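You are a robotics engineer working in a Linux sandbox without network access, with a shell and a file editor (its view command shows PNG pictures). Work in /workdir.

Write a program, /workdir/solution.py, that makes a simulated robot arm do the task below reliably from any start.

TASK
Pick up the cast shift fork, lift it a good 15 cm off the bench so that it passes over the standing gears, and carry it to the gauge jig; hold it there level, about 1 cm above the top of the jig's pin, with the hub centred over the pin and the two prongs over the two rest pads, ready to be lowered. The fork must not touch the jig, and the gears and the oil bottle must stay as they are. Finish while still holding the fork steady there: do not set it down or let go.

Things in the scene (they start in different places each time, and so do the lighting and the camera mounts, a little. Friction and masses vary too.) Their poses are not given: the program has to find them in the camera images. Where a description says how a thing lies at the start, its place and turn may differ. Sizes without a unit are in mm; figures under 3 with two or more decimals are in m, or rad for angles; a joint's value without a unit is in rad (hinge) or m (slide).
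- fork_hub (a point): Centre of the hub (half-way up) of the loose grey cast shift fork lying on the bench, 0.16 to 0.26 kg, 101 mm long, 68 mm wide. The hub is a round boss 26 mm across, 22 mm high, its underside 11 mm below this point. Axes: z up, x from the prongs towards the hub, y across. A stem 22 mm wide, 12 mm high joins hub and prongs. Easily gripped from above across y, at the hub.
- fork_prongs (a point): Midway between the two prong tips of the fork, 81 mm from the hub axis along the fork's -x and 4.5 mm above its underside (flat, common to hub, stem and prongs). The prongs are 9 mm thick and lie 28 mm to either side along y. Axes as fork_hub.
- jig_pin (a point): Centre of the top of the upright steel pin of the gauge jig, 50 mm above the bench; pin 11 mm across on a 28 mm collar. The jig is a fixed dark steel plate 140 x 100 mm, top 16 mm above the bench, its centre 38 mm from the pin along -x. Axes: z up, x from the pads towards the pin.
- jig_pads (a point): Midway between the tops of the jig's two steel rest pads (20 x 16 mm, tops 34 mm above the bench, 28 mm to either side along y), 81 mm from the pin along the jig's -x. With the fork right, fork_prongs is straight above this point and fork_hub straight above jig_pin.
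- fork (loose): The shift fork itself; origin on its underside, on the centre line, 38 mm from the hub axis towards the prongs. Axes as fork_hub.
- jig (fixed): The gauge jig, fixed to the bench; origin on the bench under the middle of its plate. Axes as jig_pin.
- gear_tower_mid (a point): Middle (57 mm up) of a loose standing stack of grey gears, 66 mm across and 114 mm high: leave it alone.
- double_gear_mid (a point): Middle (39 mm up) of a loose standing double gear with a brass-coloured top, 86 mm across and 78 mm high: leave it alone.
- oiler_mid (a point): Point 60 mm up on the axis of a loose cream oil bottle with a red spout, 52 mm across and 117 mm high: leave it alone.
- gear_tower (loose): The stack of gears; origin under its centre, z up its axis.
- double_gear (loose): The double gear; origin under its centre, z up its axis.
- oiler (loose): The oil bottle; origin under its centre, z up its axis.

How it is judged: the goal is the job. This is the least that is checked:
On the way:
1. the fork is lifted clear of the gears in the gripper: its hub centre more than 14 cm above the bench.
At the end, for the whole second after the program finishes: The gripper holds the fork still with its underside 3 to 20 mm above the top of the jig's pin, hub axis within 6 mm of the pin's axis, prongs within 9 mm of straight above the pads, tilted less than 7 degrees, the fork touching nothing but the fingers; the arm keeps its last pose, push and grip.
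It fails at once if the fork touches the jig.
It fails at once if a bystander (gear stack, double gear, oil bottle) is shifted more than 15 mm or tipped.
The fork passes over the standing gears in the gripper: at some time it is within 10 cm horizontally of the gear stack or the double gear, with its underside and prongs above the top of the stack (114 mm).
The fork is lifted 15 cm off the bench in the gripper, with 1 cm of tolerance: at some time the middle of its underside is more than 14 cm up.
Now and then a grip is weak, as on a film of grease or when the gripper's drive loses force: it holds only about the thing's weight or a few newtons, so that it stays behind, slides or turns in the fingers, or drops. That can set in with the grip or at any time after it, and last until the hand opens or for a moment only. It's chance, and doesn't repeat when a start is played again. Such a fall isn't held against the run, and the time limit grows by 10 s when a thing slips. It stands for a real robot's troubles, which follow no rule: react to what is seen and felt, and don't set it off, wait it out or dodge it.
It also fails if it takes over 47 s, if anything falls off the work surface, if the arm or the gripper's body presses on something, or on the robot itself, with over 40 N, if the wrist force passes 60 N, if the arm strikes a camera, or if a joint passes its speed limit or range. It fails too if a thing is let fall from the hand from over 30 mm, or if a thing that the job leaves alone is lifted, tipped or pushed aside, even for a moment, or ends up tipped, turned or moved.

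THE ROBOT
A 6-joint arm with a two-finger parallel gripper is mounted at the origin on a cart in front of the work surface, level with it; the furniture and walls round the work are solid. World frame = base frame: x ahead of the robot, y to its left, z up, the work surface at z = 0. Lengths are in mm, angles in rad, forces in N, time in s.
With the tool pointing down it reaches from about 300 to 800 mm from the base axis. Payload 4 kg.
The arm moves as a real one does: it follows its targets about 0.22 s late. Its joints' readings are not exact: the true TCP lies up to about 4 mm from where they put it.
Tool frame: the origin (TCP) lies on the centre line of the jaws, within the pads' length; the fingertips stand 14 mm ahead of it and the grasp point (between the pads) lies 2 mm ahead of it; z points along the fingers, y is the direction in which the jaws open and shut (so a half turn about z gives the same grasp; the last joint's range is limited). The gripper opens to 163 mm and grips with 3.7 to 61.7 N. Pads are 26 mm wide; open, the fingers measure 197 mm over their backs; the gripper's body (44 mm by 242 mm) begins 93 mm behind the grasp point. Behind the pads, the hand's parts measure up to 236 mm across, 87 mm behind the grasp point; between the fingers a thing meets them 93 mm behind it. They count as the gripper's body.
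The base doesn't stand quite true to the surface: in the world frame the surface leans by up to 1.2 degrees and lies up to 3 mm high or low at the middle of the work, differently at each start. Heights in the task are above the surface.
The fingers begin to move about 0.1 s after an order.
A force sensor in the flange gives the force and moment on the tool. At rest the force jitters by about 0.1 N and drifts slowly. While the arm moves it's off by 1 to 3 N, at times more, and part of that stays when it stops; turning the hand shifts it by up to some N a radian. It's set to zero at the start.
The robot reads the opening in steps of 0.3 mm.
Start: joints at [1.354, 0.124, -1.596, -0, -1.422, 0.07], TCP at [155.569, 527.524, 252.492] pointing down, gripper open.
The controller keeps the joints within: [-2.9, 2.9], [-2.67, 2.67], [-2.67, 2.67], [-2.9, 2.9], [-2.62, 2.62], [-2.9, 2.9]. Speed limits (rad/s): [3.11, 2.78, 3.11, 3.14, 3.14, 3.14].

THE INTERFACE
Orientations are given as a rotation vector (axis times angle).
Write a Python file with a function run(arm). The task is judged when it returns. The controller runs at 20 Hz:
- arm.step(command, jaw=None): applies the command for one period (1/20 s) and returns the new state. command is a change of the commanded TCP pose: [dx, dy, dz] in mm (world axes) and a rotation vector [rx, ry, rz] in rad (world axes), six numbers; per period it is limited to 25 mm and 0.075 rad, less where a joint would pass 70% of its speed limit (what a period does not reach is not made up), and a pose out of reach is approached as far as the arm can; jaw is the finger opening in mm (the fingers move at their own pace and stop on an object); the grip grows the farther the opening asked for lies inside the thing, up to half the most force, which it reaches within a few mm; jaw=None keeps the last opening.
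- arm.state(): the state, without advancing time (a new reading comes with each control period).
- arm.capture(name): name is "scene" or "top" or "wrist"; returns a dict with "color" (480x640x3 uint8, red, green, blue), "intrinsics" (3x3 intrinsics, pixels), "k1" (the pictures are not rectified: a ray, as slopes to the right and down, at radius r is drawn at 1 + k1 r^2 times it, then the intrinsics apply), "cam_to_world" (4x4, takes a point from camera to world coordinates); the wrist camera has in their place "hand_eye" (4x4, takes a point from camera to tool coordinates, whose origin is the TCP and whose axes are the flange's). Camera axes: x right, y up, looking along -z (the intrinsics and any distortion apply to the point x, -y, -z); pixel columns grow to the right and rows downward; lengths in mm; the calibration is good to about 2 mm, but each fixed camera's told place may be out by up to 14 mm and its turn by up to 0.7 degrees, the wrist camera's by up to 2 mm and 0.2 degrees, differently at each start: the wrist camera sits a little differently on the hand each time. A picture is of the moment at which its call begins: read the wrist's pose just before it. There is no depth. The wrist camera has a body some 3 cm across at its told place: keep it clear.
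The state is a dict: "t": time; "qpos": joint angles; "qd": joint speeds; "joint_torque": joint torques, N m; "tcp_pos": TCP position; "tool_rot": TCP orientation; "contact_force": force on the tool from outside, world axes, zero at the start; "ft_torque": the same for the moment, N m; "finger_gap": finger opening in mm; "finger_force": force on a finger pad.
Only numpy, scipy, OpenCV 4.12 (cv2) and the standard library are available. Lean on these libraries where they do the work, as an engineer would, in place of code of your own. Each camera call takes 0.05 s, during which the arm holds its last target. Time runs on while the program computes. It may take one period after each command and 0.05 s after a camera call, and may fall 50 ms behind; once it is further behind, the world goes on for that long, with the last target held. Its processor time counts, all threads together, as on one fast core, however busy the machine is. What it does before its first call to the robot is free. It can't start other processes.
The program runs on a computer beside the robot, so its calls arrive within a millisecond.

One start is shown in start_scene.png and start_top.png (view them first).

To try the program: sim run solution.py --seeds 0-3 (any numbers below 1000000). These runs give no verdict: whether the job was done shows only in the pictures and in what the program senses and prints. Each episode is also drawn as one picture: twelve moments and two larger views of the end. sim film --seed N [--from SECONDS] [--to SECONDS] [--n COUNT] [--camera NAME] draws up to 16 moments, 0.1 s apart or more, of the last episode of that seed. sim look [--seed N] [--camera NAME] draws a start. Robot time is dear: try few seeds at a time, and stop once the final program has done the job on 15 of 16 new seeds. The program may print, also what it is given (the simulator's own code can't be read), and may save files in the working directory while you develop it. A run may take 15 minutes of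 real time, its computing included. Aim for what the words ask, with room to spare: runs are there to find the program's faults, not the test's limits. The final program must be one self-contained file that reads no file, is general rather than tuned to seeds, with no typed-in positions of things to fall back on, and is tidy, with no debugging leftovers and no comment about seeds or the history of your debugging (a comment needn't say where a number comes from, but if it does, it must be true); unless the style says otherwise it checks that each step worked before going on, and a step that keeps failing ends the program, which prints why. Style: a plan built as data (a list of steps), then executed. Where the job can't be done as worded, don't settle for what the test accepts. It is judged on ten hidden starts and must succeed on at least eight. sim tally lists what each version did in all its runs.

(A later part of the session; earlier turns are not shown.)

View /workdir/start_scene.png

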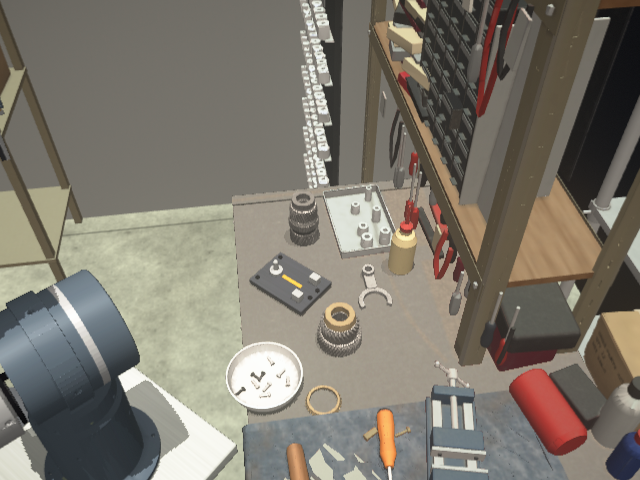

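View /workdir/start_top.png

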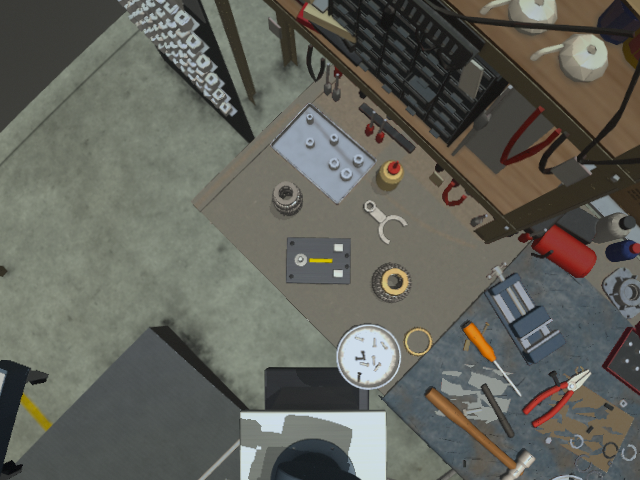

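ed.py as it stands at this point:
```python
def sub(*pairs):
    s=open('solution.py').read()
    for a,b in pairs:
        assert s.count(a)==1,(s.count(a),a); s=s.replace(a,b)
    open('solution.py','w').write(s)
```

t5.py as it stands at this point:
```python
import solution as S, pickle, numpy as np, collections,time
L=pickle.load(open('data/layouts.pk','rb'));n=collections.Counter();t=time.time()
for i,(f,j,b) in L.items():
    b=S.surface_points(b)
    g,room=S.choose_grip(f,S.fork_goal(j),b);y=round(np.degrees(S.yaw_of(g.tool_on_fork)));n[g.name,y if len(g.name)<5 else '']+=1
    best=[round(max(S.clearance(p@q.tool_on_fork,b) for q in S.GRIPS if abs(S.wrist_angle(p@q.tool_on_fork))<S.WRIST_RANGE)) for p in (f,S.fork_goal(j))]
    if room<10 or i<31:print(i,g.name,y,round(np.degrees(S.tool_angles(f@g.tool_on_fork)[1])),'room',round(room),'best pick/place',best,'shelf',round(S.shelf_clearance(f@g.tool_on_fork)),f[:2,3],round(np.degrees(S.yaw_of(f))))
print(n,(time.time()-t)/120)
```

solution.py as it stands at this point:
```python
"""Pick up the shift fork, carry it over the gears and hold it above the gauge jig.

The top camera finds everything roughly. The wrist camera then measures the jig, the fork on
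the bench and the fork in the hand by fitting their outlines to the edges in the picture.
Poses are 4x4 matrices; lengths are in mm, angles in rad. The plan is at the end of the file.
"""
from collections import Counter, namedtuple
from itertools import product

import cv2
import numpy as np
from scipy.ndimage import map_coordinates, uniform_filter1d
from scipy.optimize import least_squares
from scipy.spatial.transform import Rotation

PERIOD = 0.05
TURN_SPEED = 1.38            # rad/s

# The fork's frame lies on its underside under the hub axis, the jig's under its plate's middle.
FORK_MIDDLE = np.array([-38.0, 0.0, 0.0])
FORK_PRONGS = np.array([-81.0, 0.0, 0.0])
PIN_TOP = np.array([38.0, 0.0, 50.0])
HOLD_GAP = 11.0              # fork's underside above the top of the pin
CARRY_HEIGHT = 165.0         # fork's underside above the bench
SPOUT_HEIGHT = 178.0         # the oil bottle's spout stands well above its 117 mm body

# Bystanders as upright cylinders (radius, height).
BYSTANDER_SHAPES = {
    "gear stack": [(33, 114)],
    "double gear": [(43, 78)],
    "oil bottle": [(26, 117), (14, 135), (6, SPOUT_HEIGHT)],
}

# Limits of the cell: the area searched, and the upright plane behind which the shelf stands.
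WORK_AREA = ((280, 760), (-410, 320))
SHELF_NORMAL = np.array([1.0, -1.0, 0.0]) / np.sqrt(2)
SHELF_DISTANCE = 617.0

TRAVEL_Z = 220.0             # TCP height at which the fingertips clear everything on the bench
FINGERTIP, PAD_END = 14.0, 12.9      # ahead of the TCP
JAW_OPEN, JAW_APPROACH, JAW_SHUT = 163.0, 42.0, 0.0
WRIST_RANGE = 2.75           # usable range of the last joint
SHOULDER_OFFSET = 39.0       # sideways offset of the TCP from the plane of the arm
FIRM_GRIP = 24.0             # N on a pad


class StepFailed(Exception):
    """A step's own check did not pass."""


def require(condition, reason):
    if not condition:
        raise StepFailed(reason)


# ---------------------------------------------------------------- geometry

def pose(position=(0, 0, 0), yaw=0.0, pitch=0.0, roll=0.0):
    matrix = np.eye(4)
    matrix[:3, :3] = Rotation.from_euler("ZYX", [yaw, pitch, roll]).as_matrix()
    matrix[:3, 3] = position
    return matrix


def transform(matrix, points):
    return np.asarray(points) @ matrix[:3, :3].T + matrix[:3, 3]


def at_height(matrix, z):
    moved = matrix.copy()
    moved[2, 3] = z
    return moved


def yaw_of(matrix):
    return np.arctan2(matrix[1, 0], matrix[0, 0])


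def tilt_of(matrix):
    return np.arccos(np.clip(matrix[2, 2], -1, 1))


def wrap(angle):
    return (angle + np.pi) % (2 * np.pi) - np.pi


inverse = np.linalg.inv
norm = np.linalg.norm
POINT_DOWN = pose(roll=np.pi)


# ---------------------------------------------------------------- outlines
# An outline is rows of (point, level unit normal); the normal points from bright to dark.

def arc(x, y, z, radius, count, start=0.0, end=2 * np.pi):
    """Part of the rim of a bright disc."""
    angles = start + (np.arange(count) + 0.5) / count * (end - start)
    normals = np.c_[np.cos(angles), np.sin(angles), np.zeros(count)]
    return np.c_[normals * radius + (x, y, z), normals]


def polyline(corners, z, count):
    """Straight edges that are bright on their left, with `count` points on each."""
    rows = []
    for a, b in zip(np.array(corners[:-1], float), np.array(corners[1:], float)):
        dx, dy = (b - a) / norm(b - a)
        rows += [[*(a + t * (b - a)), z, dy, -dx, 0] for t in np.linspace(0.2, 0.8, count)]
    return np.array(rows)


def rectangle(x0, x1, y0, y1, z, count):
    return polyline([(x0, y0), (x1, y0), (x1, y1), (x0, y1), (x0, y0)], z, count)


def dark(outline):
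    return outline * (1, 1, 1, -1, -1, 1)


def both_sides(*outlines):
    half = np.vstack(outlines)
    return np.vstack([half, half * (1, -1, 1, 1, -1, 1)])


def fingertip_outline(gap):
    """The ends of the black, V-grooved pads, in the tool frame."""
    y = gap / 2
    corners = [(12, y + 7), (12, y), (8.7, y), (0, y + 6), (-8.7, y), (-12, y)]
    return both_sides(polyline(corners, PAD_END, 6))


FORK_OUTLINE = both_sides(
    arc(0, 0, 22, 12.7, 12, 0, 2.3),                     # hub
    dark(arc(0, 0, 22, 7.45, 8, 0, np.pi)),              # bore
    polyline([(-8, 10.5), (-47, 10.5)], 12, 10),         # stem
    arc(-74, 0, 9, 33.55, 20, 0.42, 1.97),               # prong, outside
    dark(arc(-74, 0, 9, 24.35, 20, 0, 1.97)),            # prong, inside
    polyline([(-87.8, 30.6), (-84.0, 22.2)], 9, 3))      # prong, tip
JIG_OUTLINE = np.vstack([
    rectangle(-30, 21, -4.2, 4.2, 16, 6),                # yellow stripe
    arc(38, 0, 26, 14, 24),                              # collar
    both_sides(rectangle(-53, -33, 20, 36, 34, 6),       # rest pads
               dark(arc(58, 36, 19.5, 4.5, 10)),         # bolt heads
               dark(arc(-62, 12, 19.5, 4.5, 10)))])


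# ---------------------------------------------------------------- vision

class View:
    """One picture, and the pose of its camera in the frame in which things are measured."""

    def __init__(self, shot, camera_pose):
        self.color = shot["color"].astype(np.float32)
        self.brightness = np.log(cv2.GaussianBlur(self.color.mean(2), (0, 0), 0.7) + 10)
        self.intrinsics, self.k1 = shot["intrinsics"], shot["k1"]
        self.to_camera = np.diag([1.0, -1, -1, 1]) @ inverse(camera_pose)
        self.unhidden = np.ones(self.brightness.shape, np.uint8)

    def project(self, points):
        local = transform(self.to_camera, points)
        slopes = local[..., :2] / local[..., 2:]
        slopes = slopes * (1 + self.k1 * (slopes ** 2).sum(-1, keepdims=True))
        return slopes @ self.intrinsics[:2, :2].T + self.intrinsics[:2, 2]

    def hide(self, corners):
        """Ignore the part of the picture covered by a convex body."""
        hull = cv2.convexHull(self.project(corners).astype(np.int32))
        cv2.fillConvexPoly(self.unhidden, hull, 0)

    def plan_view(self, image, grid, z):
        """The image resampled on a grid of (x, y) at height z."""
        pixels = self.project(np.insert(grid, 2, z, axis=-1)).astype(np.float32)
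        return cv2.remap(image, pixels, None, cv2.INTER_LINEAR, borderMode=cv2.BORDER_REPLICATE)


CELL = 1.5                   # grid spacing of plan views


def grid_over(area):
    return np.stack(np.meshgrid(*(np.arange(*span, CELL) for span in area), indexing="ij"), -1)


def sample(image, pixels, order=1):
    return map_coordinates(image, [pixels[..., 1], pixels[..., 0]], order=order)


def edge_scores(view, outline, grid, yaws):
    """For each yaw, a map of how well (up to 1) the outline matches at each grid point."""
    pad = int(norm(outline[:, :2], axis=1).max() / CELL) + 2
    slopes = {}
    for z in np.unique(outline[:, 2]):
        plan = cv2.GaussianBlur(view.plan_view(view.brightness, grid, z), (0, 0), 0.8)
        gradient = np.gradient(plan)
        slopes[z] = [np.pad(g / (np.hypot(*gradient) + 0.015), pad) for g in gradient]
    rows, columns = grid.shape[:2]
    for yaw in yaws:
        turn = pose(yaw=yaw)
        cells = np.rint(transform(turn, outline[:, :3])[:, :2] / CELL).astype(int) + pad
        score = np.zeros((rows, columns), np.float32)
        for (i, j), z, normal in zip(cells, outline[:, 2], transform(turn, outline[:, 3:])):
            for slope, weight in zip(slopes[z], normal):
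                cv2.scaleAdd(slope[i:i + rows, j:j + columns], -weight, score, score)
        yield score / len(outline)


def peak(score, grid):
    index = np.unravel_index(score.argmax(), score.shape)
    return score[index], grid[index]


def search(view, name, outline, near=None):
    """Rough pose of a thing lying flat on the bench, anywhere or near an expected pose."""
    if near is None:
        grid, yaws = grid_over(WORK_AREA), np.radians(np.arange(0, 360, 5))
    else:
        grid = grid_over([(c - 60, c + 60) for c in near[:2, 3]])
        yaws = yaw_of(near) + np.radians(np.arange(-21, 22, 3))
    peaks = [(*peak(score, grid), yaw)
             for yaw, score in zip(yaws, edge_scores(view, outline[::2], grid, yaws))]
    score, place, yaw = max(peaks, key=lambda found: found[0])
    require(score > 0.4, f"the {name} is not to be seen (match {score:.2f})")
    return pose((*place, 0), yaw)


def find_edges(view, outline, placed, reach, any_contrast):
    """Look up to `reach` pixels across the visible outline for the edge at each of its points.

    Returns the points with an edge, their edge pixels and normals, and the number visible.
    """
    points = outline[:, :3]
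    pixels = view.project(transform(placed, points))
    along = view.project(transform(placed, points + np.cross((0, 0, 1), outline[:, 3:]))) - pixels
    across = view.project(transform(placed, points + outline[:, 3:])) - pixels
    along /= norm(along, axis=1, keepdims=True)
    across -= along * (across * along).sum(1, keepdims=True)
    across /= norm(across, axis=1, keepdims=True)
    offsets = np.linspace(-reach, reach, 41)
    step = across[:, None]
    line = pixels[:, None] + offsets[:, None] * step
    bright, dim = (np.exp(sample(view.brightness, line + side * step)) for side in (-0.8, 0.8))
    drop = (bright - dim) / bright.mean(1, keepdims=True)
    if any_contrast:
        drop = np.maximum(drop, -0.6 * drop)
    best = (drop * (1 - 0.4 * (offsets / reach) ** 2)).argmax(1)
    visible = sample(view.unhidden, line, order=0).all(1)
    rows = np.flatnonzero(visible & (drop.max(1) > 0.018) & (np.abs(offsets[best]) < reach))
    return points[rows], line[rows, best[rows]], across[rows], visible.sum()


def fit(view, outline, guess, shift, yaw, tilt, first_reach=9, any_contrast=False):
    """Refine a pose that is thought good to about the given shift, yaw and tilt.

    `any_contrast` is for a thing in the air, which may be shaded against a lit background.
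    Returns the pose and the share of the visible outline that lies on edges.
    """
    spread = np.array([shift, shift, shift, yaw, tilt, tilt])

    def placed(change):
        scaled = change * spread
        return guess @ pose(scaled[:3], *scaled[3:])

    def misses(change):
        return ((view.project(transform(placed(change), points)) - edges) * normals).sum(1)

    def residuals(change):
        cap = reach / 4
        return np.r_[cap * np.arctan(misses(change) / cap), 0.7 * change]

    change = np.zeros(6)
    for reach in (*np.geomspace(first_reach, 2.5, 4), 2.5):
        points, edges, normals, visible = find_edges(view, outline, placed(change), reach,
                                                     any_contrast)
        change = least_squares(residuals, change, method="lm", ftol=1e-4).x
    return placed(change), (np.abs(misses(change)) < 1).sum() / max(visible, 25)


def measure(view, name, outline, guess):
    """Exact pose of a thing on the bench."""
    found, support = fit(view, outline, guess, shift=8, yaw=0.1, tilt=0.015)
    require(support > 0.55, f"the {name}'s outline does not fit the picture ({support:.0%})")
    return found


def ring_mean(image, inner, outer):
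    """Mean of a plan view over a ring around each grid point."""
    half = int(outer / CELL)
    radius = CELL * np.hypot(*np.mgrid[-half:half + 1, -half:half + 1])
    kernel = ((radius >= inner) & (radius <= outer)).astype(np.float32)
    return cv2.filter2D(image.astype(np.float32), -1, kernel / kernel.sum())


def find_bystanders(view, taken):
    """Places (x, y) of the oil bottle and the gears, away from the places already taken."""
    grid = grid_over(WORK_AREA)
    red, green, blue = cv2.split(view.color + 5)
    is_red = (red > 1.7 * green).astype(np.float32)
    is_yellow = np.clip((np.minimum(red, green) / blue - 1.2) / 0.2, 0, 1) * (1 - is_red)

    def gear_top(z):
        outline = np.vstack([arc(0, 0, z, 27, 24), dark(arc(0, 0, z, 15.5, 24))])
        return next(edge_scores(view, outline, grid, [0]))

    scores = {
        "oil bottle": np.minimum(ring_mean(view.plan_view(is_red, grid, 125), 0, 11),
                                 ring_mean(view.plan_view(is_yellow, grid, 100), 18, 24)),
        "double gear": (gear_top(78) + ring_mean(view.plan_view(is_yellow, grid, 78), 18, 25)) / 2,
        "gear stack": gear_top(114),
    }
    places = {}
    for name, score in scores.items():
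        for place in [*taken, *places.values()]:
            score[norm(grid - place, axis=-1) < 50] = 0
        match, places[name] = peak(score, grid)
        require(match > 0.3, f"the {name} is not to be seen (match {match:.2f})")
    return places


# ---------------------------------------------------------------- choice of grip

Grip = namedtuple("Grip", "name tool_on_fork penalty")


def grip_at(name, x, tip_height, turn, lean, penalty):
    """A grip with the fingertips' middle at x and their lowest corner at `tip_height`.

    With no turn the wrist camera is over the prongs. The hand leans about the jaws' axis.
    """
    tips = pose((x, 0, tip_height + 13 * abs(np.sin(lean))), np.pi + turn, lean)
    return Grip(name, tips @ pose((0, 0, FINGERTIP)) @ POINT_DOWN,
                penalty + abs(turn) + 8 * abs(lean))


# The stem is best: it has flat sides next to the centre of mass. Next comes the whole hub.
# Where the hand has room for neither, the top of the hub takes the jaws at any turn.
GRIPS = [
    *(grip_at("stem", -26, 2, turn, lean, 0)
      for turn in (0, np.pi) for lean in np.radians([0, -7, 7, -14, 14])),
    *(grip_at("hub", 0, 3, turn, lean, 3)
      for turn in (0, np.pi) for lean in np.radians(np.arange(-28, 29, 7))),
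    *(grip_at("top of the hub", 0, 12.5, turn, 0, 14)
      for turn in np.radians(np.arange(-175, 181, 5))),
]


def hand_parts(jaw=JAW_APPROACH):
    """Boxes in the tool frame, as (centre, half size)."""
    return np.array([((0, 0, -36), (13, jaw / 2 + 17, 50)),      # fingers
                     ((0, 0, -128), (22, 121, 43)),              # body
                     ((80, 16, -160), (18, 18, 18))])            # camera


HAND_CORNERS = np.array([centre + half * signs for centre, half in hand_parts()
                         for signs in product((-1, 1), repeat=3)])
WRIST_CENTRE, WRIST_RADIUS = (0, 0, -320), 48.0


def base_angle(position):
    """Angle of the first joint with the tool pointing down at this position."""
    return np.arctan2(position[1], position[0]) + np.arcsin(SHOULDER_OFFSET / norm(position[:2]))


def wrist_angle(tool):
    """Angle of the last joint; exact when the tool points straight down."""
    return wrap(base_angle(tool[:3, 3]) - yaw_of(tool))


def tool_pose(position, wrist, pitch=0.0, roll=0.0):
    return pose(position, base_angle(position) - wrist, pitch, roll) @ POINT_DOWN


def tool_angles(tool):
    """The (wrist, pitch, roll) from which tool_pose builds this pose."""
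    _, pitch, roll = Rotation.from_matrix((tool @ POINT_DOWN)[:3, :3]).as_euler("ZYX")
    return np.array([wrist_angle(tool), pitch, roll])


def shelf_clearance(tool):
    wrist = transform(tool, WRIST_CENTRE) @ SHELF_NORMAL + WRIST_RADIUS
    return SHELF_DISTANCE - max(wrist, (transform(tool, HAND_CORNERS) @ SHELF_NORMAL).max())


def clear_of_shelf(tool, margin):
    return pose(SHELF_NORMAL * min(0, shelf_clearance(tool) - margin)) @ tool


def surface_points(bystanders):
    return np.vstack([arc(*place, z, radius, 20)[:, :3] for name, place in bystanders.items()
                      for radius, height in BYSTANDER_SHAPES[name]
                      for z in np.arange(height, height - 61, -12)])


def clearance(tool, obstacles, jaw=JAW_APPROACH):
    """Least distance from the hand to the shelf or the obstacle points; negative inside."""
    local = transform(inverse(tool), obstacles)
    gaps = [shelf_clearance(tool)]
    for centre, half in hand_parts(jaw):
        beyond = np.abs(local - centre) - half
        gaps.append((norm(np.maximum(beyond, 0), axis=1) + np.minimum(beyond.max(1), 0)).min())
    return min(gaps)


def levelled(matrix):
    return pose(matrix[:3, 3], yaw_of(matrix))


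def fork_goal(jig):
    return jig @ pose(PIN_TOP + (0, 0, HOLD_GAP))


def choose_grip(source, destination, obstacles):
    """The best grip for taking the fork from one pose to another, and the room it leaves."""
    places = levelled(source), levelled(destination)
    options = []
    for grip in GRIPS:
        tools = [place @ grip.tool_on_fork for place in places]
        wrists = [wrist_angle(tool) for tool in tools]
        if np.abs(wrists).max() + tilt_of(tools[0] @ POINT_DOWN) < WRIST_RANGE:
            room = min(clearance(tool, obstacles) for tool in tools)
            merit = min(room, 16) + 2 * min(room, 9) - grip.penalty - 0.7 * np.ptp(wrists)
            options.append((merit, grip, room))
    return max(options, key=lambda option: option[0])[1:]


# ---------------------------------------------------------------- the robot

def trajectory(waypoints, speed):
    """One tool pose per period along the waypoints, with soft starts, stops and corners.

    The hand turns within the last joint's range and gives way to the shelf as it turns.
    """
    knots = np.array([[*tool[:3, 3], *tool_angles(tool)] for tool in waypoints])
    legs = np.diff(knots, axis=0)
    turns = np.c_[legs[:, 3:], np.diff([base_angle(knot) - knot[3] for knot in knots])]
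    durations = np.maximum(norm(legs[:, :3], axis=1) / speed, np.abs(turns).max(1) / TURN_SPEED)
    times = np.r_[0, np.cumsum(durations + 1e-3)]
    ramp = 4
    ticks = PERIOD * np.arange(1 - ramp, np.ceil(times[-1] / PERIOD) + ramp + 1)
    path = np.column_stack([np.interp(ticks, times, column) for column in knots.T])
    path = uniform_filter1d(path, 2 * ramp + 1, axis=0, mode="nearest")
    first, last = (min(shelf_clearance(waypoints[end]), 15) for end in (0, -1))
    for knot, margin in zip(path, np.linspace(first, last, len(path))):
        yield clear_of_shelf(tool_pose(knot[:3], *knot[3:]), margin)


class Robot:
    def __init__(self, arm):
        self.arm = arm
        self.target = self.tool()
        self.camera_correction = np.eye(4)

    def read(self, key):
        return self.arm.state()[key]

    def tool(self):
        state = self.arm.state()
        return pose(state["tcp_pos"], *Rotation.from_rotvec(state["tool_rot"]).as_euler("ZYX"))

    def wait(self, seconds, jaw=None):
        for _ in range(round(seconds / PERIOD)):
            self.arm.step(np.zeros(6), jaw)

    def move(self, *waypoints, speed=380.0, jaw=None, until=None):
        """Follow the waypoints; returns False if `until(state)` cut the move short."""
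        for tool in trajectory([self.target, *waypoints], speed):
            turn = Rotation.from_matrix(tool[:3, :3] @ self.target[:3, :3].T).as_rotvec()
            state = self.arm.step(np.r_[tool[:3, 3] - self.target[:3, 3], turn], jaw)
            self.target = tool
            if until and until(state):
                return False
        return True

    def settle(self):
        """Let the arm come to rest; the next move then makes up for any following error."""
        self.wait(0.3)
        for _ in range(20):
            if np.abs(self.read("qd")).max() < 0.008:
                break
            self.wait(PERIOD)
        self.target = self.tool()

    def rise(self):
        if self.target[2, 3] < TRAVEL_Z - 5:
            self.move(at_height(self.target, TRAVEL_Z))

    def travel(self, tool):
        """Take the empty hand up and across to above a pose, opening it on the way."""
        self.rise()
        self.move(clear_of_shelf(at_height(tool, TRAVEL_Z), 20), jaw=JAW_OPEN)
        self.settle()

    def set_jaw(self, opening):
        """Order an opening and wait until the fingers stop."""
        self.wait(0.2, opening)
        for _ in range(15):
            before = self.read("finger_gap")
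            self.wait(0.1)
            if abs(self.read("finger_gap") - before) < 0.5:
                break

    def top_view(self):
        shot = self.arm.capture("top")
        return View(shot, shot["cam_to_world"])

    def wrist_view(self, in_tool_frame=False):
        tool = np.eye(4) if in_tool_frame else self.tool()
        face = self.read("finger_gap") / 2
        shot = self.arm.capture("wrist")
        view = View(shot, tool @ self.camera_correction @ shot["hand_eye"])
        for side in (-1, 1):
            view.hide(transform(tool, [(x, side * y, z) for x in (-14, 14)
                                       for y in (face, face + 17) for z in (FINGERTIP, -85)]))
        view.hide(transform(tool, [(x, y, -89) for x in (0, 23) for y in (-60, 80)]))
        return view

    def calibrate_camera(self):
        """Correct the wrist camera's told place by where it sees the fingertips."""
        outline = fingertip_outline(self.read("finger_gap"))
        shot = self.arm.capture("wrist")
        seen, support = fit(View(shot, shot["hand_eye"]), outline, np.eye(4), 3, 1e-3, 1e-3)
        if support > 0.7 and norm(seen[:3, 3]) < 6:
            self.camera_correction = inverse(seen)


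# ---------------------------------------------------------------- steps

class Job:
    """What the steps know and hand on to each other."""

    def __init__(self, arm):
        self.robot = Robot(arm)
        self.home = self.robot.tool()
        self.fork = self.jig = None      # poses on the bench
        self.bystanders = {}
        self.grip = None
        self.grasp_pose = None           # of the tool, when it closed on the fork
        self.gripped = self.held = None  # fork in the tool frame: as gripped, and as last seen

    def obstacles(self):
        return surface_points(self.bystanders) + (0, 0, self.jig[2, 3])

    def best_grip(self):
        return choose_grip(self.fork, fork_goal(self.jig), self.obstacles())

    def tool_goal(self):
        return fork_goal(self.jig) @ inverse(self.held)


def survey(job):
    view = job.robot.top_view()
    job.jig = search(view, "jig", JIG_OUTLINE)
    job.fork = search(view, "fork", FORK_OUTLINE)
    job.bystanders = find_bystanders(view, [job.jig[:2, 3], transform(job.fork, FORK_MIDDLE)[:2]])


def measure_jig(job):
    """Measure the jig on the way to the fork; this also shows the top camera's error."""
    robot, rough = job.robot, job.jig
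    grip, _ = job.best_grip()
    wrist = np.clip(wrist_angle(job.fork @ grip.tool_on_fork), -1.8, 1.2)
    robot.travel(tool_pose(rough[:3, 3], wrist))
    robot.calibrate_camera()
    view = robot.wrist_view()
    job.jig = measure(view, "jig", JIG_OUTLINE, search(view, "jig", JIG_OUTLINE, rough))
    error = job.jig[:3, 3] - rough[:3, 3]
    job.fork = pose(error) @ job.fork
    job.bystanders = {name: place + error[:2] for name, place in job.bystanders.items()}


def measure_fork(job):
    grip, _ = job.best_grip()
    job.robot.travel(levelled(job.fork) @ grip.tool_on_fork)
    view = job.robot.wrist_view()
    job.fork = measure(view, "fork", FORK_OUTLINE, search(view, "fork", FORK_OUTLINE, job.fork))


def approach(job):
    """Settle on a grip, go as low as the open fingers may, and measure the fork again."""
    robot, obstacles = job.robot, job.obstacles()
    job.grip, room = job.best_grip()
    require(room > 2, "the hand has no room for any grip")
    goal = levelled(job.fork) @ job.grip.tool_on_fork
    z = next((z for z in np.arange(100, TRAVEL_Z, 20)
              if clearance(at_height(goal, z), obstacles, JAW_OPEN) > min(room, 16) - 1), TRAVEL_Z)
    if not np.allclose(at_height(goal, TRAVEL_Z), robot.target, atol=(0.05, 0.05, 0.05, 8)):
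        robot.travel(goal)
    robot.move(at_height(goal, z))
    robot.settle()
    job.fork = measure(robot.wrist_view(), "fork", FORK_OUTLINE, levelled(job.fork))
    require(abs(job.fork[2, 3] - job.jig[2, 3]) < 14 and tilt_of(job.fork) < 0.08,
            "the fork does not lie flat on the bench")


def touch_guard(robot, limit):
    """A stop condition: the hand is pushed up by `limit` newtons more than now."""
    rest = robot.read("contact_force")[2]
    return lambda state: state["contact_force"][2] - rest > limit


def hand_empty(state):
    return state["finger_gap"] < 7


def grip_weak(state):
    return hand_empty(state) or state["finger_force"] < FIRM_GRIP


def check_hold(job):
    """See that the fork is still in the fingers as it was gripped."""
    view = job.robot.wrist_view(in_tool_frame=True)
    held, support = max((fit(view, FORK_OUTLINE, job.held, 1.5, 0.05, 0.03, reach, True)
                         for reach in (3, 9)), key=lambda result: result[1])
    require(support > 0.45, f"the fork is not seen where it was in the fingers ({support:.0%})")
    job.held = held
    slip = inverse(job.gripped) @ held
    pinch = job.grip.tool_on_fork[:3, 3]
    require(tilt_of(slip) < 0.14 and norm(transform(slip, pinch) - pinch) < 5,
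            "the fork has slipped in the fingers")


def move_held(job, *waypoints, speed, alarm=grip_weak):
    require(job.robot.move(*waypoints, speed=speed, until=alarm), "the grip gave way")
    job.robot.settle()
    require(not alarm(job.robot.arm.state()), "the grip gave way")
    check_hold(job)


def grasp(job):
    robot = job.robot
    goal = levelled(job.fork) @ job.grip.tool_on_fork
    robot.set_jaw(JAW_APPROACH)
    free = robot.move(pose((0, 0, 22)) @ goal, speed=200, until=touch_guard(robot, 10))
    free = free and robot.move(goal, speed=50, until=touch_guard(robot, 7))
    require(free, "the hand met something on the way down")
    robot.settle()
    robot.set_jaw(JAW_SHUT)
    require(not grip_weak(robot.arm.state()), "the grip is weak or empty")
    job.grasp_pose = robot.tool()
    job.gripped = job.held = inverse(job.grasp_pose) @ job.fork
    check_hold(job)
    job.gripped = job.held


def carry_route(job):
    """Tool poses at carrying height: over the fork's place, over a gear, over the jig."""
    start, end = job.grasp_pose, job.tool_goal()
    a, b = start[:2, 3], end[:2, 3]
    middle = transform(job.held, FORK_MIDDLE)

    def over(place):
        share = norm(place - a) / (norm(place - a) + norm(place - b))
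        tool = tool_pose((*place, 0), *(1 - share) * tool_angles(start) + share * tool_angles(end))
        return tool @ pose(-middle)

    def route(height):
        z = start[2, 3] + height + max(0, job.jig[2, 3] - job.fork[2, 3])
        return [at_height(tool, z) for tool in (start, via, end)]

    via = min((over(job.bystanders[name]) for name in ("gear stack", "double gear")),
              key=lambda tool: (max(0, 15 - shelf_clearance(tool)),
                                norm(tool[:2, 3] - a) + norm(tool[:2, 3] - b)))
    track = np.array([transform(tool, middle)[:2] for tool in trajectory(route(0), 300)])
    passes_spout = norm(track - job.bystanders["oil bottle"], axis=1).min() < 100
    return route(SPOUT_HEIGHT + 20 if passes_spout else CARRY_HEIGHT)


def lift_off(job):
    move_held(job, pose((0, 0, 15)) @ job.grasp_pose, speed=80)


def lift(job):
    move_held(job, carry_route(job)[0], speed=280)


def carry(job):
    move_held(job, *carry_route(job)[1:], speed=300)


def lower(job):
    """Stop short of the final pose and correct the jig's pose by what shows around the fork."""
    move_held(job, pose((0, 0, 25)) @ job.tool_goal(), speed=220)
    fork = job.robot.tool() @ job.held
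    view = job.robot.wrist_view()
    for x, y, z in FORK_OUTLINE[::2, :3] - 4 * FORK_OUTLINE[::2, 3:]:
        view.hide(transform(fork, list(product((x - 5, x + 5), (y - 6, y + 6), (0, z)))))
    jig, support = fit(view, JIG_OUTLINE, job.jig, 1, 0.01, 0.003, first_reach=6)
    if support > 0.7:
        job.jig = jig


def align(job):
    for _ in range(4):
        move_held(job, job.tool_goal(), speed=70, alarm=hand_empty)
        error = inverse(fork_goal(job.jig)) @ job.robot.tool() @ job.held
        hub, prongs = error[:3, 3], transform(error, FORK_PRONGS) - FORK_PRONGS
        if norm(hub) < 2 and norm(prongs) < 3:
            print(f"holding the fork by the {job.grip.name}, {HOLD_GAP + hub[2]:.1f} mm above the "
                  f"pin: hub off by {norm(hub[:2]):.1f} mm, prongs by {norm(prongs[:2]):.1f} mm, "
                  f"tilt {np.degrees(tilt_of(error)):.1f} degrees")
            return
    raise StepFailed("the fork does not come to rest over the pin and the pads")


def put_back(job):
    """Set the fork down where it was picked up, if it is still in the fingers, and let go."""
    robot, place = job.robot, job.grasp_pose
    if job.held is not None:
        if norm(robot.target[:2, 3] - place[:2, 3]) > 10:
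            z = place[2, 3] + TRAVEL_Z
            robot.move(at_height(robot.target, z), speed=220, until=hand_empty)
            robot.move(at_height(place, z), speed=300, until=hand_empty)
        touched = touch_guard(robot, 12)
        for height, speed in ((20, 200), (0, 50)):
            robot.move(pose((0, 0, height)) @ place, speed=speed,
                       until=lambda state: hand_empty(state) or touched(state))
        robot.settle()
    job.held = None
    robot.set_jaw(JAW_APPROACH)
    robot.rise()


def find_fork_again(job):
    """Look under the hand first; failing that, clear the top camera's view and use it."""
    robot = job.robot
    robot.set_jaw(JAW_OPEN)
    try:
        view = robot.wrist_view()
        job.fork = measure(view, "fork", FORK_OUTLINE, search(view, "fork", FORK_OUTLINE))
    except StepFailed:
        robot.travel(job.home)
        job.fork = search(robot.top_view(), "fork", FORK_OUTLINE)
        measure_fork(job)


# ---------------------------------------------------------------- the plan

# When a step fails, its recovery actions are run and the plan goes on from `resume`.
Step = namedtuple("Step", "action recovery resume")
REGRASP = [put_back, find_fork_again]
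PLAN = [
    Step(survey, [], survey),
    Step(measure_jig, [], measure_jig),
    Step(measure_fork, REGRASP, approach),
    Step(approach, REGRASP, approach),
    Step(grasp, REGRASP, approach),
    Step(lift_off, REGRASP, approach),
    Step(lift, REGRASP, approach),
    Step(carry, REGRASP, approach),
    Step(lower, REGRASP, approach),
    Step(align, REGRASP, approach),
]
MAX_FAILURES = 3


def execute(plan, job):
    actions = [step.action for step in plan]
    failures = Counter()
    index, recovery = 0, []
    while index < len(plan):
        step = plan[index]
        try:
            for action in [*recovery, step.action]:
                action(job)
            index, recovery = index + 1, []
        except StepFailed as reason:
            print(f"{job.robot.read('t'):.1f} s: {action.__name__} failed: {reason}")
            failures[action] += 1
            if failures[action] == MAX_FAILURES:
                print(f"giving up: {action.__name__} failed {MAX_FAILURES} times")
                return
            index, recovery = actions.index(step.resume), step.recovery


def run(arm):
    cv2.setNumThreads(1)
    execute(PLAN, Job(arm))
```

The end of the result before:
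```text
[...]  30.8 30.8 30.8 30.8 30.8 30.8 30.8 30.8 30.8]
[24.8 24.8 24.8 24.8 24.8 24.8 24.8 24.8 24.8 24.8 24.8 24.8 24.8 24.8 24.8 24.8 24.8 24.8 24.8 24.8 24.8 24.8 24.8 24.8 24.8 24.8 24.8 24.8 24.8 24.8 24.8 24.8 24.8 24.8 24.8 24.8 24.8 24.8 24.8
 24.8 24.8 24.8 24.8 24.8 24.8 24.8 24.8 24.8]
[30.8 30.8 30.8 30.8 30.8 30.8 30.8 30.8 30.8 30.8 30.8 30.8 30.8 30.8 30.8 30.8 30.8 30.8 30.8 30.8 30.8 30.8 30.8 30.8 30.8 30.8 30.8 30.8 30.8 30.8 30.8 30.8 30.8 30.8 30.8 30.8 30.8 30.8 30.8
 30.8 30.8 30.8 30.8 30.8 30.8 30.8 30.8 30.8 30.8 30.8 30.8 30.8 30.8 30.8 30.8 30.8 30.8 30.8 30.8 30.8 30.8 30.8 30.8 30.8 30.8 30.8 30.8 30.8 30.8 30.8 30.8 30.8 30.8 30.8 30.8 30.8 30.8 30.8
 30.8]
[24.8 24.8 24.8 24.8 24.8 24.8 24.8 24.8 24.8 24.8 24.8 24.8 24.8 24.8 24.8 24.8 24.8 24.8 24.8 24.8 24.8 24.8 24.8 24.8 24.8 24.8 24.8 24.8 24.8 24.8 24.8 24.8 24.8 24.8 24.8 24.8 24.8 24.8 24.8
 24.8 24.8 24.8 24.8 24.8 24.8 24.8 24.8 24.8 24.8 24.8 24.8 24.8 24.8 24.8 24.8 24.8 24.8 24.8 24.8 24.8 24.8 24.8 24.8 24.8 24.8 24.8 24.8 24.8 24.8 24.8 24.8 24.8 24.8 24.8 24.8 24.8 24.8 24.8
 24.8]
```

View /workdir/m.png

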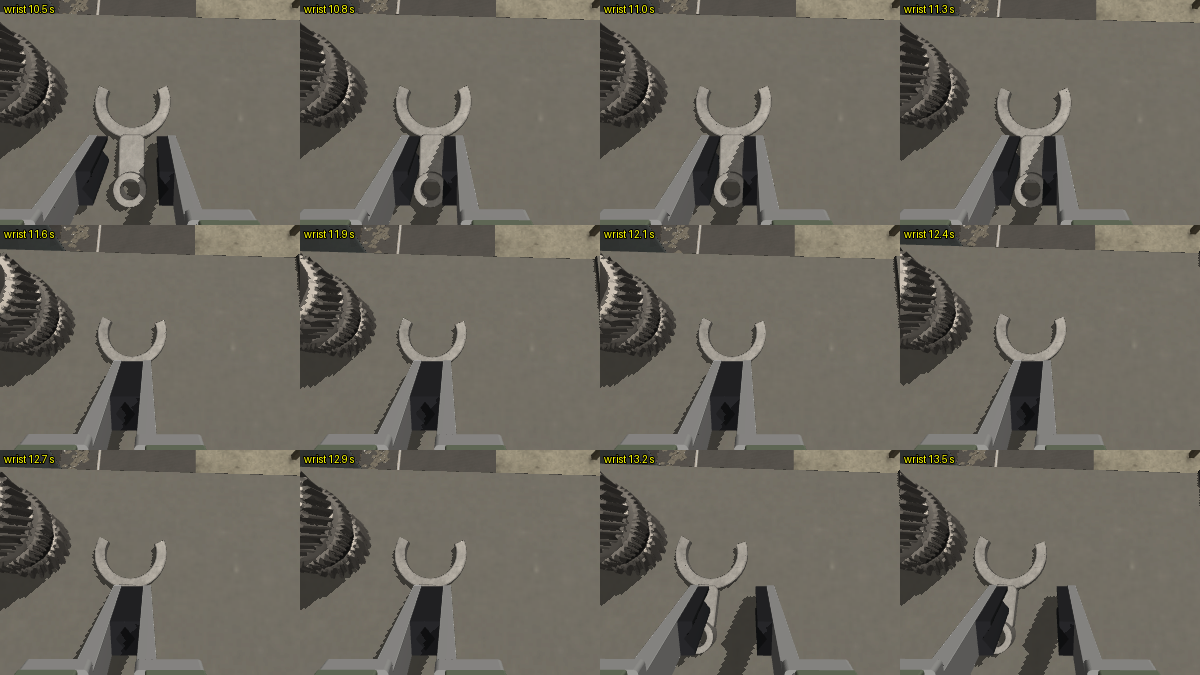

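```bash
cd /workdir; python3 - <<'E'
from ed import sub
s=open('solution.py').read()
def between(a,b): return s[s.index(a):s.index(b)]
sub((between("def touch_guard","def hand_empty"),""),
("163.0, 42.0, 0.0","163.0, 38.0, 0.0"),
("    def rise(self):",'''    def descend(self, tool, force_limit):
        """Go down to a pose, slowly at the end; backs off and returns False on meeting anything."""
        rest = self.read("contact_force")[2]

        def pushed(state):
            return state["contact_force"][2] - rest > force_limit

        above = at_height(tool, min(tool[2, 3] + 22, self.target[2, 3]))
        free = self.move(above, speed=200, until=pushed) and self.move(tool, speed=35, until=pushed)
        if not free:
            back = min(self.tool()[2, 3] + 2 - self.target[2, 3], 25)
            self.arm.step([0, 0, back, 0, 0, 0])
        self.settle()
        return free

    def rise(self):'''),
(between("    free = robot.move(pose((0, 0, 22))","    robot.set_jaw(JAW_SHUT)"),'''    require(robot.descend(goal, force_limit=7), "the hand met something on the way down")\n'''),
)
E
cat > exp_tail.py <<'E'

np.set_printoptions(precision=1,suppress=True,linewidth=170)
def P6(m): return np.r_[m[:3,3],Rotation.from_matrix(m[:3,:3]).as_euler('ZYX',degrees=True)]
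def run(arm):
    cv2.setNumThreads(1);job=Job(arm);r=job.robot;d=np.radians
    for a in (survey,measure_jig,measure_fork):a(job)
    for g in GS:
        goal=levelled(job.fork)@g.tool_on_fork;c=clearance(goal,job.obstacles());print(g.name,'room',c)
        if c<5:continue
        job.grip=g;r.move(at_height(goal,130),jaw=JAW_OPEN);r.settle();v=r.wrist_view()
        job.fork = measure(v, "fork", FORK_OUTLINE, search(v, "fork", FORK_OUTLINE, job.fork))
        grasp(job);print(P6(POINT_DOWN@job.held))
        try:
            up=pose((0,0,20))@job.grasp_pose;r.move(up,speed=80);r.settle()
            for k in range(3):
                check_hold(job);print('  ',round(r.read('t'),1),P6(inverse(job.gripped)@job.held),r.read('finger_gap'),round(r.read('finger_force'),2))
                if k<2:r.move(pose((20*(1-k),0,20*(1-k)))@up@pose(yaw=.1*(1-k)));r.wait(.4)
        except StepFailed as e:print(e,P6(inverse(job.gripped)@job.held),r.read('finger_gap'))
        if r.read('finger_gap')>7:r.descend(pose((0,0,2))@job.grasp_pose,8)
        r.set_jaw(38);r.move(at_height(r.target,80))
E
(cat solution.py exp_tail.py; echo "d=np.radians;GS=[grip_at('stem28',-32,2,0,d(-28),0),grip_at('stem18',-29.5,2,0,d(-18),0),grip_at('hub0',0,3,0,0,0),grip_at('hub10',0,3,0,d(-10),0)]") > exp.py; sim run exp.py --seeds 2
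```

```text
seed 2: stopped at 47.00 s: out of time (47.0 s, 0.79 s of it while the program computed)
  peaks (forces smoothed over 0.04 s; joint_speed as a share of its limit): {'wrist_N': 8.19, 'joint_speed': 0.32}
  printed:
    stem28 room 39.315705716687376
    [ -31.1   -0.4   -3.8 -179.9  -28.7    0.7]
       11.9 [ 0.   0.2  0.7  0.1 -0.6  0.4] 21.175000000000004 30.71
       12.8 [ 0.1  0.2  1.1  0.1 -0.7  0.5] 21.175000000000004 30.71
       13.8 [ 0.1  0.3  1.2  0.2 -0.9  0.5] 21.175000000000004 30.71
    stem18 room 29.98641001788859
    [-29.5  -0.1  -9.8 180.  -19.2  -0.2]
       22.7 [ 0.   0.1  0.5  0.1 -0.5  0.2] 21.175000000000004 30.75
       23.6 [ 0.   0.3  0.8  0.1 -0.8  0.5] 21.175000000000004 30.75
       24.6 [ 0.   0.2  0.6  0.1 -0.6  0.4] 21.175000000000004 30.75
    hub0 room 28.982188573283963
    [   0.4    0.1  -16.9 -179.9   -0.8   -0.4]
       33.5 [ 0.2 -0.1  0.  -0.1 -0.7 -0.4] 25.025000000000002 30.79
       34.5 [ 0.2 -0.1  0.3 -0.1 -1.  -0.5] 25.025000000000002 30.79
       35.4 [ 0.2 -0.2  0.  -0.1 -0.7 -0.5] 25.025000000000002 30.79
    hub10 room 47.49507974303177
    [  -0.    -0.1  -18.2 -179.8  -11.1   -0. ]
       44.1 [ 0.2  0.1  0.5  0.1 -1.   0.2] 24.75 30.8
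       45.1 [ 0.2  0.1  0.6  0.  -1.3  0.2] 24.75 30.8
       46.0 [ 0.2  0.1  0.7  0.1 -1.3  0.2] 24.75 30.8
seed 2 drawn, picture: /workdir/pics/film_11_2.png
1 run
```

```bash
cd /workdir; python3 - <<'E'
from ed import sub
s=open('solution.py').read()
def between(a,b): return s[s.index(a):s.index(b)]
sub(
(between('    *(grip_at("stem", -26','    *(grip_at("top of'),'''    *(grip_at("stem", -26 + min(12 * lean * np.cos(turn), 1), 2.5, turn, lean, 0)
      for turn in (0, np.pi) for lean in np.radians(np.arange(-25, 26, 5))),
    *(grip_at("hub", 0, 3, turn, lean, 7 + 16 * abs(lean))
      for turn in (0, np.pi) for lean in np.radians(np.arange(-25, 26, 5))),
'''),
("WRIST_RANGE = 2.75 ","WRIST_RANGE = 2.8  "),
("SHELF_DISTANCE = 617.0\n","SHELF_DISTANCE = 617.0\nSHELF_SETBACK = 12.0         # at the height of the wrist no tools hang from its front\n"),
("@ SHELF_NORMAL + WRIST_RADIUS\n","@ SHELF_NORMAL + WRIST_RADIUS - SHELF_SETBACK\n"),
("def clear_of_shelf(tool, margin):","def clear_of_shelf(tool, margin=20):"),
("at_height(tool, TRAVEL_Z), 20), jaw","at_height(tool, TRAVEL_Z)), jaw"),
("self.move(at_height(self.target, TRAVEL_Z))","self.move(clear_of_shelf(at_height(self.target, TRAVEL_Z)))"),
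("JIG_OUTLINE = np.vstack([","UNDERSIDE_OUTLINE = FORK_OUTLINE * (1, 1, 0, 1, 1, 1)\nJIG_OUTLINE = np.vstack(["),
(between("def search(view","def find_edges"),'''def search(view, name, outline, near=None, height=0.0):
    """Rough pose of a thing lying level, either near an expected pose or anywhere at a height."""
    if near is None:
        grid, yaws = grid_over(WORK_AREA), np.radians(np.arange(0, 360, 5))
    else:
        grid = grid_over([(c - 110, c + 110) for c in near[:2, 3]])
        yaws, height = yaw_of(near) + np.radians(np.arange(-21, 22, 3)), near[2, 3]
    scores = edge_scores(view, outline[::2] + (0, 0, height, 0, 0, 0), grid, yaws)
    score, place, yaw = max(((*peak(score, grid), yaw) for yaw, score in zip(yaws, scores)),
                            key=lambda found: found[0])
    require(score > 0.3, f"the {name} is not to be seen (match {score:.2f})")
    return pose((*place, height), yaw)


'''),
(between("def measure(view","def ring_mean"),'''def best_fit(fits):
    return max(fits, key=lambda result: result[1])


def measure(view, name, outline, guess, tilt=0.015):
    """Exact pose of a thing at rest."""
    found, support = fit(view, outline, guess, 8, 0.1, tilt)
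    require(support > 0.55, f"the {name}'s outline does not fit the picture ({support:.0%})")
    return found


'''),
(between("def surface_points","def clearance"),'''def obstacle_points(bystanders, jig):
    """Points on the bystanders and on the jig."""
    upright = [arc(*place, jig[2, 3] + z, radius, 20)[:, :3] for name, place in bystanders.items()
               for radius, height in BYSTANDER_SHAPES[name] for z in np.arange(height, 0, -14)]
    plate = list(product(range(-70, 71, 10), range(-50, 51, 10), [16]))
    return np.vstack([*upright, transform(jig, plate), transform(jig, JIG_OUTLINE[:, :3])])


'''),
(between("def levelled","def fork_goal"),'''def levelled(matrix):
    return pose(matrix[:3, 3], yaw_of(matrix))


def as_lying(fork):
    """The fork's pose, taken as level unless it clearly leans on something."""
    return levelled(fork) if tilt_of(fork) < 0.06 else fork


'''),
("levelled(source), levelled(destination)","as_lying(source), levelled(destination)"),
("""    return max(options, key=lambda option: option[0])[1:]
""",'''    return max(options, key=lambda option: option[0])[1:]


def choose_stopover(fork, goal, middle, obstacles):
    """A free place, towards the middle of the work, at which to change grips.

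    Returns the least room the hand has on the two legs, the first grip, and the place.
    """
    def extent(place):
        return norm(transform(place, FORK_OUTLINE[:, :3])[:, :2] - middle, axis=1).max()

    inwards = np.r_[middle - fork[:2, 3], 0] / norm(middle - fork[:2, 3])
    occupied = KDTree(obstacles[:, :2])
    best = (-np.inf, None, None)
    for shift, turn in product((40, 20, 70, 0), np.radians([0, -35, 35, -70, 70, -110, 110])):
        place = pose(fork[:3, 3] + shift * inwards, yaw_of(fork) + turn)
        gap = occupied.query(transform(place, FORK_OUTLINE[:, :3])[:, :2])[0].min()
        if gap > 15 and extent(place) < extent(fork) + 5 and best[0] < 2 * ENOUGH_ROOM:
            grip, room = choose_grip(fork, place, obstacles)
            room = min(room, choose_grip(place, goal, obstacles)[1] - ENOUGH_ROOM)
            if room > best[0] + 1:
                best = (room, grip, place)
    return best
'''),
("from scipy.spatial.transform","from scipy.spatial import KDTree\nfrom scipy.spatial.transform"),
("FIRM_GRIP =","ENOUGH_ROOM = 5.0            # between the hand and anything around it\nFIRM_GRIP ="),
("        self.grip = None\n","        self.grip = None\n        self.stopover = None             # where to change grips, if one grip will not do\n        self.stopovers_made = 0\n"),
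("surface_points(self.bystanders) + (0, 0, self.jig[2, 3])","obstacle_points(self.bystanders, self.jig)"),
(between("def approach(job)","def hand_empty"),'''def plan_grip(job):
    job.grip, room = job.best_grip()
    job.stopover = None
    if room < ENOUGH_ROOM and job.stopovers_made < 2 and job.fork[2, 3] < job.jig[2, 3] + 12:
        middle = (job.jig[:2, 3] + 2 * job.bystanders["double gear"]) / 3
        option = choose_stopover(job.fork, fork_goal(job.jig), middle, job.obstacles())
        if option[0] > room + 2:
            room, job.grip, job.stopover = option
    require(room > 0, "the hand has no room for any grip")


def approach(job):
    """Go as low over the fork as the open fingers may, and measure it again."""
    robot, obstacles = job.robot, job.obstacles()
    goal = as_lying(job.fork) @ job.grip.tool_on_fork
    needed = min(clearance(goal, obstacles), 16) - 1
    z = next((z for z in np.arange(goal[2, 3] + 80, TRAVEL_Z, 20)
              if clearance(at_height(goal, z), obstacles, JAW_OPEN) > needed), TRAVEL_Z)
    above = clear_of_shelf(at_height(goal, TRAVEL_Z))
    if not np.allclose(above, robot.target, atol=(0.05, 0.05, 0.05, 8)):
        robot.travel(goal)
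    robot.move(at_height(goal, z))
    robot.settle()
    job.fork = measure(robot.wrist_view(), "fork", FORK_OUTLINE, as_lying(job.fork), tilt=0.03)


'''),
(between("def check_hold","def carry_route"),'''def check_hold(job, allowed_tilt):
    """Measure the fork in the fingers, and see that it has not slipped far."""
    view = job.robot.wrist_view(in_tool_frame=True)
    pinch = transform(job.grip.tool_on_fork, (0, 0, 8))

    def fit_drooped(angle, reach):
        guess = pose((0, 0, 8), pitch=angle) @ pose((0, 0, -8)) @ job.held
        return fit(view, FORK_OUTLINE, guess, 1.5, 0.05, 0.03, reach, any_contrast=True)

    fits = [fit_drooped(0, 3), fit_drooped(0, 9)]
    if best_fit(fits)[1] < 0.65:
        fits += [fit_drooped(angle, 9) for angle in (-0.3, -0.15, 0.15, 0.3)]
    held, support = best_fit(fits)
    require(support > 0.5, f"the fork is not seen where it was in the fingers ({support:.0%})")
    job.held = held
    slip = inverse(job.gripped) @ held
    require(tilt_of(slip) < allowed_tilt and norm(transform(slip, pinch) - pinch) < 4.5,
            "the fork has slipped in the fingers")


def move_held(job, *waypoints, speed, alarm=grip_weak, allowed_tilt=0.25):
    require(job.robot.move(*waypoints, speed=speed, until=alarm), "the grip gave way")
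    job.robot.settle()
    require(not alarm(job.robot.arm.state()), "the grip gave way")
    check_hold(job, allowed_tilt)


def grasp(job):
    robot = job.robot
    robot.set_jaw(JAW_APPROACH)
    require(robot.descend(as_lying(job.fork) @ job.grip.tool_on_fork, force_limit=7),
            "the hand met something on the way down")
    robot.set_jaw(JAW_SHUT)
    require(not grip_weak(robot.arm.state()), "the grip is weak or empty")
    job.grasp_pose = robot.tool()
    job.gripped = job.held = inverse(job.grasp_pose) @ job.fork
    check_hold(job, allowed_tilt=0.1)
    job.gripped = job.held


'''),
("        z = start[2, 3] + height + max(0, job.jig[2, 3] - job.fork[2, 3])\n        return [at_height(tool, z) for",
 "        z = start[2, 3] + height + max(0, job.jig[2, 3] - job.fork[2, 3])\n        return [clear_of_shelf(at_height(tool, z)) for"),
("job.grasp_pose, speed=80)","job.grasp_pose, speed=80, allowed_tilt=0.1)"),
("[0], speed=280)","[0], speed=280, allowed_tilt=0.14)"),
("""    move_held(job, pose((0, 0, 25))""","""    require(clearance(job.tool_goal(), job.obstacles()) > -ENOUGH_ROOM
            and abs(wrist_angle(job.tool_goal())) < WRIST_RANGE + 0.07,
            "the hand has no room at the jig with the fork turned as it is")
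    move_held(job, pose((0, 0, 25))"""),
(between("def put_back","def run(arm)"),'''def set_down(job, place):
    """Bring the hand to `place` if the fork is still in it; then let go and rise."""
    robot = job.robot
    if job.held is not None:
        if not np.allclose(at_height(robot.target, 0), at_height(place, 0), atol=(.2, .2, .2, 25)):
            high = [clear_of_shelf(at_height(tool, place[2, 3] + TRAVEL_Z))
                    for tool in (robot.target, place)]
            for tool in high:
                robot.move(tool, speed=300, until=hand_empty)
        robot.settle()
        if not hand_empty(robot.arm.state()):
            robot.descend(pose((0, 0, 3)) @ place, force_limit=12)
    job.held = None
    robot.set_jaw(JAW_APPROACH)
    robot.rise()


def put_back(job):
    set_down(job, job.grasp_pose)


def fallen_fork(view, rough):
    """Pose of a fork that may have come to rest on or against something."""
    camera = inverse(view.to_camera)[:3, 3]
    sight = camera - transform(rough, FORK_MIDDLE)
    fork, support = fit(view, FORK_OUTLINE, rough, 15, 0.1, 0.1)
    if support < 0.85:
        fork, support = best_fit(
            fit(view, FORK_OUTLINE, pose(sight * rise / sight[2]) @ rough @ pose(FORK_MIDDLE)
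                @ pose(pitch=pitch, roll=roll) @ pose(-FORK_MIDDLE), 15, 0.1, 0.2)
            for rise in (0, 30) for pitch, roll in [(0, 0), (-.4, 0), (.4, 0), (0, -.4), (0, .4)])
    require(support > 0.65, f"the fork's outline does not fit the picture ({support:.0%})")
    _, flat_face = fit(view, UNDERSIDE_OUTLINE, fork @ pose((0, 0, 22), pitch=-0.15), 15, 0.1, 0.2)
    require(flat_face < support + 0.05, "the fork lies upside down")
    return fork


def find_fork_again(job):
    """Look under the hand first; failing that, clear the top camera's view and use it."""
    robot, bench = job.robot, job.jig[2, 3]

    def look():
        view = robot.wrist_view()
        job.fork = fallen_fork(view, search(view, "fork", FORK_OUTLINE, height=bench + 8))

    robot.set_jaw(JAW_OPEN)
    try:
        look()
    except StepFailed:
        robot.travel(job.home)
        rough = search(robot.top_view(), "fork", FORK_OUTLINE)
        robot.travel(tool_pose(transform(rough, FORK_MIDDLE) - (50, 0, 0), 0))
        look()


def change_grip(job):
    job.stopovers_made += 1
    set_down(job, job.stopover @ job.grip.tool_on_fork)
    job.fork = job.stopover


# ---------------------------------------------------------------- the plan

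# A step that fails has its `recovery` actions run, and the plan goes on from `resume`.
# A step is skipped unless `only_if` holds; `then` names the step to follow, if not the next.
Step = namedtuple("Step", "action recovery resume only_if then", defaults=(lambda job: True, None))
REGRASP = [put_back, find_fork_again]
PLAN = [
    Step(survey, [], survey),
    Step(measure_jig, [], measure_jig),
    Step(measure_fork, REGRASP, plan_grip),
    Step(plan_grip, REGRASP, plan_grip),
    Step(approach, REGRASP, plan_grip),
    Step(grasp, REGRASP, plan_grip),
    Step(lift_off, REGRASP, plan_grip),
    Step(change_grip, REGRASP, plan_grip,
         only_if=lambda job: job.stopover is not None, then=measure_fork),
    Step(lift, REGRASP, plan_grip),
    Step(carry, REGRASP, plan_grip),
    Step(lower, REGRASP, plan_grip),
    Step(align, REGRASP, plan_grip),
]
MAX_FAILURES = 3


def execute(plan, job):
    actions = [step.action for step in plan]
    failures = Counter()
    index, recovery = 0, []
    while index < len(plan):
        step = plan[index]
        if not step.only_if(job):
            index += 1
            continue
        try:
            for action in [*recovery, step.action]:
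                action(job)
            index, recovery = actions.index(step.then) if step.then else index + 1, []
        except StepFailed as reason:
            print(f"{job.robot.read('t'):.1f} s: {action.__name__} failed: {reason}")
            failures[action] += 1
            if failures[action] == MAX_FAILURES:
                print(f"giving up: {action.__name__} failed {MAX_FAILURES} times")
                return
            index, recovery = actions.index(step.resume), step.recovery


'''))
E
cat > t5.py <<'E'
import solution as S, pickle, numpy as np, collections,time
L=pickle.load(open('data/layouts.pk','rb'));n=collections.Counter()
for i,(f,j,b) in L.items():
    J=S.Job.__new__(S.Job);J.fork,J.jig,J.bystanders,J.stopovers_made=f,j,b,0
    t=time.time();g,room=J.best_grip();t1=time.time();e=''
    try:S.plan_grip(J)
    except S.StepFailed as x:e=x
    g=J.grip;y=round(np.degrees(S.yaw_of(g.tool_on_fork)));n[g.name,y if len(g.name)<5 else '']+=1
    if room<8 or i<31:print(i,g.name,y,round(np.degrees(S.tool_angles(f@g.tool_on_fork)[1])),'room',round(room),round(S.clearance(f@g.tool_on_fork,J.obstacles())),f[:2,3],round(np.degrees(S.yaw_of(f))),e,'' if J.stopover is None else (J.stopover[:2,3].round(),round(np.degrees(S.yaw_of(J.stopover)))),round(t1-t,2),round(time.time()-t1,2))
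print(n)
E
python3 t5.py
```

```text
1 top of the hub 120 0 room 39 39 [ 544.  -195.5] 20   0.07 0.06
2 top of the hub -110 0 room 28 54 [589.  19.] -40   0.06 0.07
3 stem 180 0 room 23 23 [ 409. -248.] 180   0.06 0.06
4 stem 180 -25 room 12 76 [547.   35.5] -115   0.07 0.07
5 stem 0 -25 room 12 12 [ 494.5 -273.5] -35   0.05 0.06
6 top of the hub -160 0 room 18 71 [541.   32.5] 50   0.06 0.07
7 stem 180 25 room 10 10 [ 509.5 -201.5] 30   0.07 0.07
8 stem 180 0 room 38 110 [574.  134.5] 80   0.07 0.07
9 top of the hub 135 0 room 18 18 [ 536.5 -183.5] 155   0.05 0.05
10 top of the hub -150 0 room 20 20 [514.  40.] 35   0.05 0.06
11 hub 180 -15 room 16 151 [602.5 113.5] 50   0.06 0.06
12 stem 0 -25 room -1 -1 [ 557.5 -267.5] -25 the hand has no room for any grip  0.05 1.5
13 stem 180 10 room 16 16 [ 520. -155.] -85   0.07 0.07
14 stem 180 15 room 7 7 [ 550. -101.] 70   0.07 0.07
15 stem 180 -25 room 11 21 [580.  43.] -140   0.06 0.06
16 stem 180 0 room 13 13 [ 403.  -186.5] 155   0.05 0.05
17 top of the hub -155 0 room 20 113 [631.  203.5] 40   0.05 0.05
18 top of the hub -125 0 room 17 17 [ 470.5 -248. ] -105   0.07 0.07
19 top of the hub -75 0 room 20 20 [ 476.5 -308. ] -160   0.06 0.06
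20 stem 180 0 room 26 41 [527.5 113.5] -155   0.05 0.05
21 top of the hub 60 0 room 28 32 [515.5  38.5] 170   0.05 0.05
22 stem 180 -25 room 8 8 [ 482.5 -225.5] 160   0.05 0.05
23 stem 180 0 room 38 142 [572.5 142. ] -145   0.05 0.05
24 top of the hub 130 0 room 17 17 [ 580. -218.] 10   0.06 0.06
25 stem 180 0 room 7 15 [619.   59.5] -35   0.06 0.06
26 top of the hub -165 0 room 12 54 [559.  22.] -145   0.06 0.06
27 stem 180 -20 room 16 16 [ 400. -266.] -100   0.06 0.07
28 top of the hub 70 0 room 30 30 [472.  10.] -120   0.06 0.07
29 stem 0 25 room 13 55 [518.5 109. ] 45   0.06 0.06
30 stem 180 5 room 12 18 [544.  19.] -40   0.07 0.07
37 top of the hub 100 0 room -11 -2 [ 529.  -246.5] 35 the hand has no room for any grip (array([ 523., -207.]), 0) 0.06 2.55
74 top of the hub -105 0 room 6 6 [ 461.5 -342.5] -130   0.06 0.07
75 top of the hub -165 0 room 7 7 [524.5 -57.5] -120   0.06 0.07
78 stem 0 -15 room 7 7 [ 563.5 -222.5] -35   0.05 0.05
85 top of the hub 90 0 room -26 -5 [ 511.  -297.5] 40 the hand has no room for any grip (array([ 502., -259.]), 40) 0.07 1.63
93 top of the hub 75 0 room -32 -32 [ 626.5 -191. ] 35 the hand has no room for any grip  0.07 0.3
103 top of the hub 90 0 room -18 -13 [ 518.5 -267.5] 20 the hand has no room for any grip (array([ 519., -228.]), 90) 0.06 2.53
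117 stem 180 0 room -1 74 [610.  149.5] 165  (array([591., 114.]), 165) 0.06 0.19
Counter({('stem', 180): 59, ('top of the hub', ''): 42, ('stem', 0): 16, ('hub', 180): 3})
```

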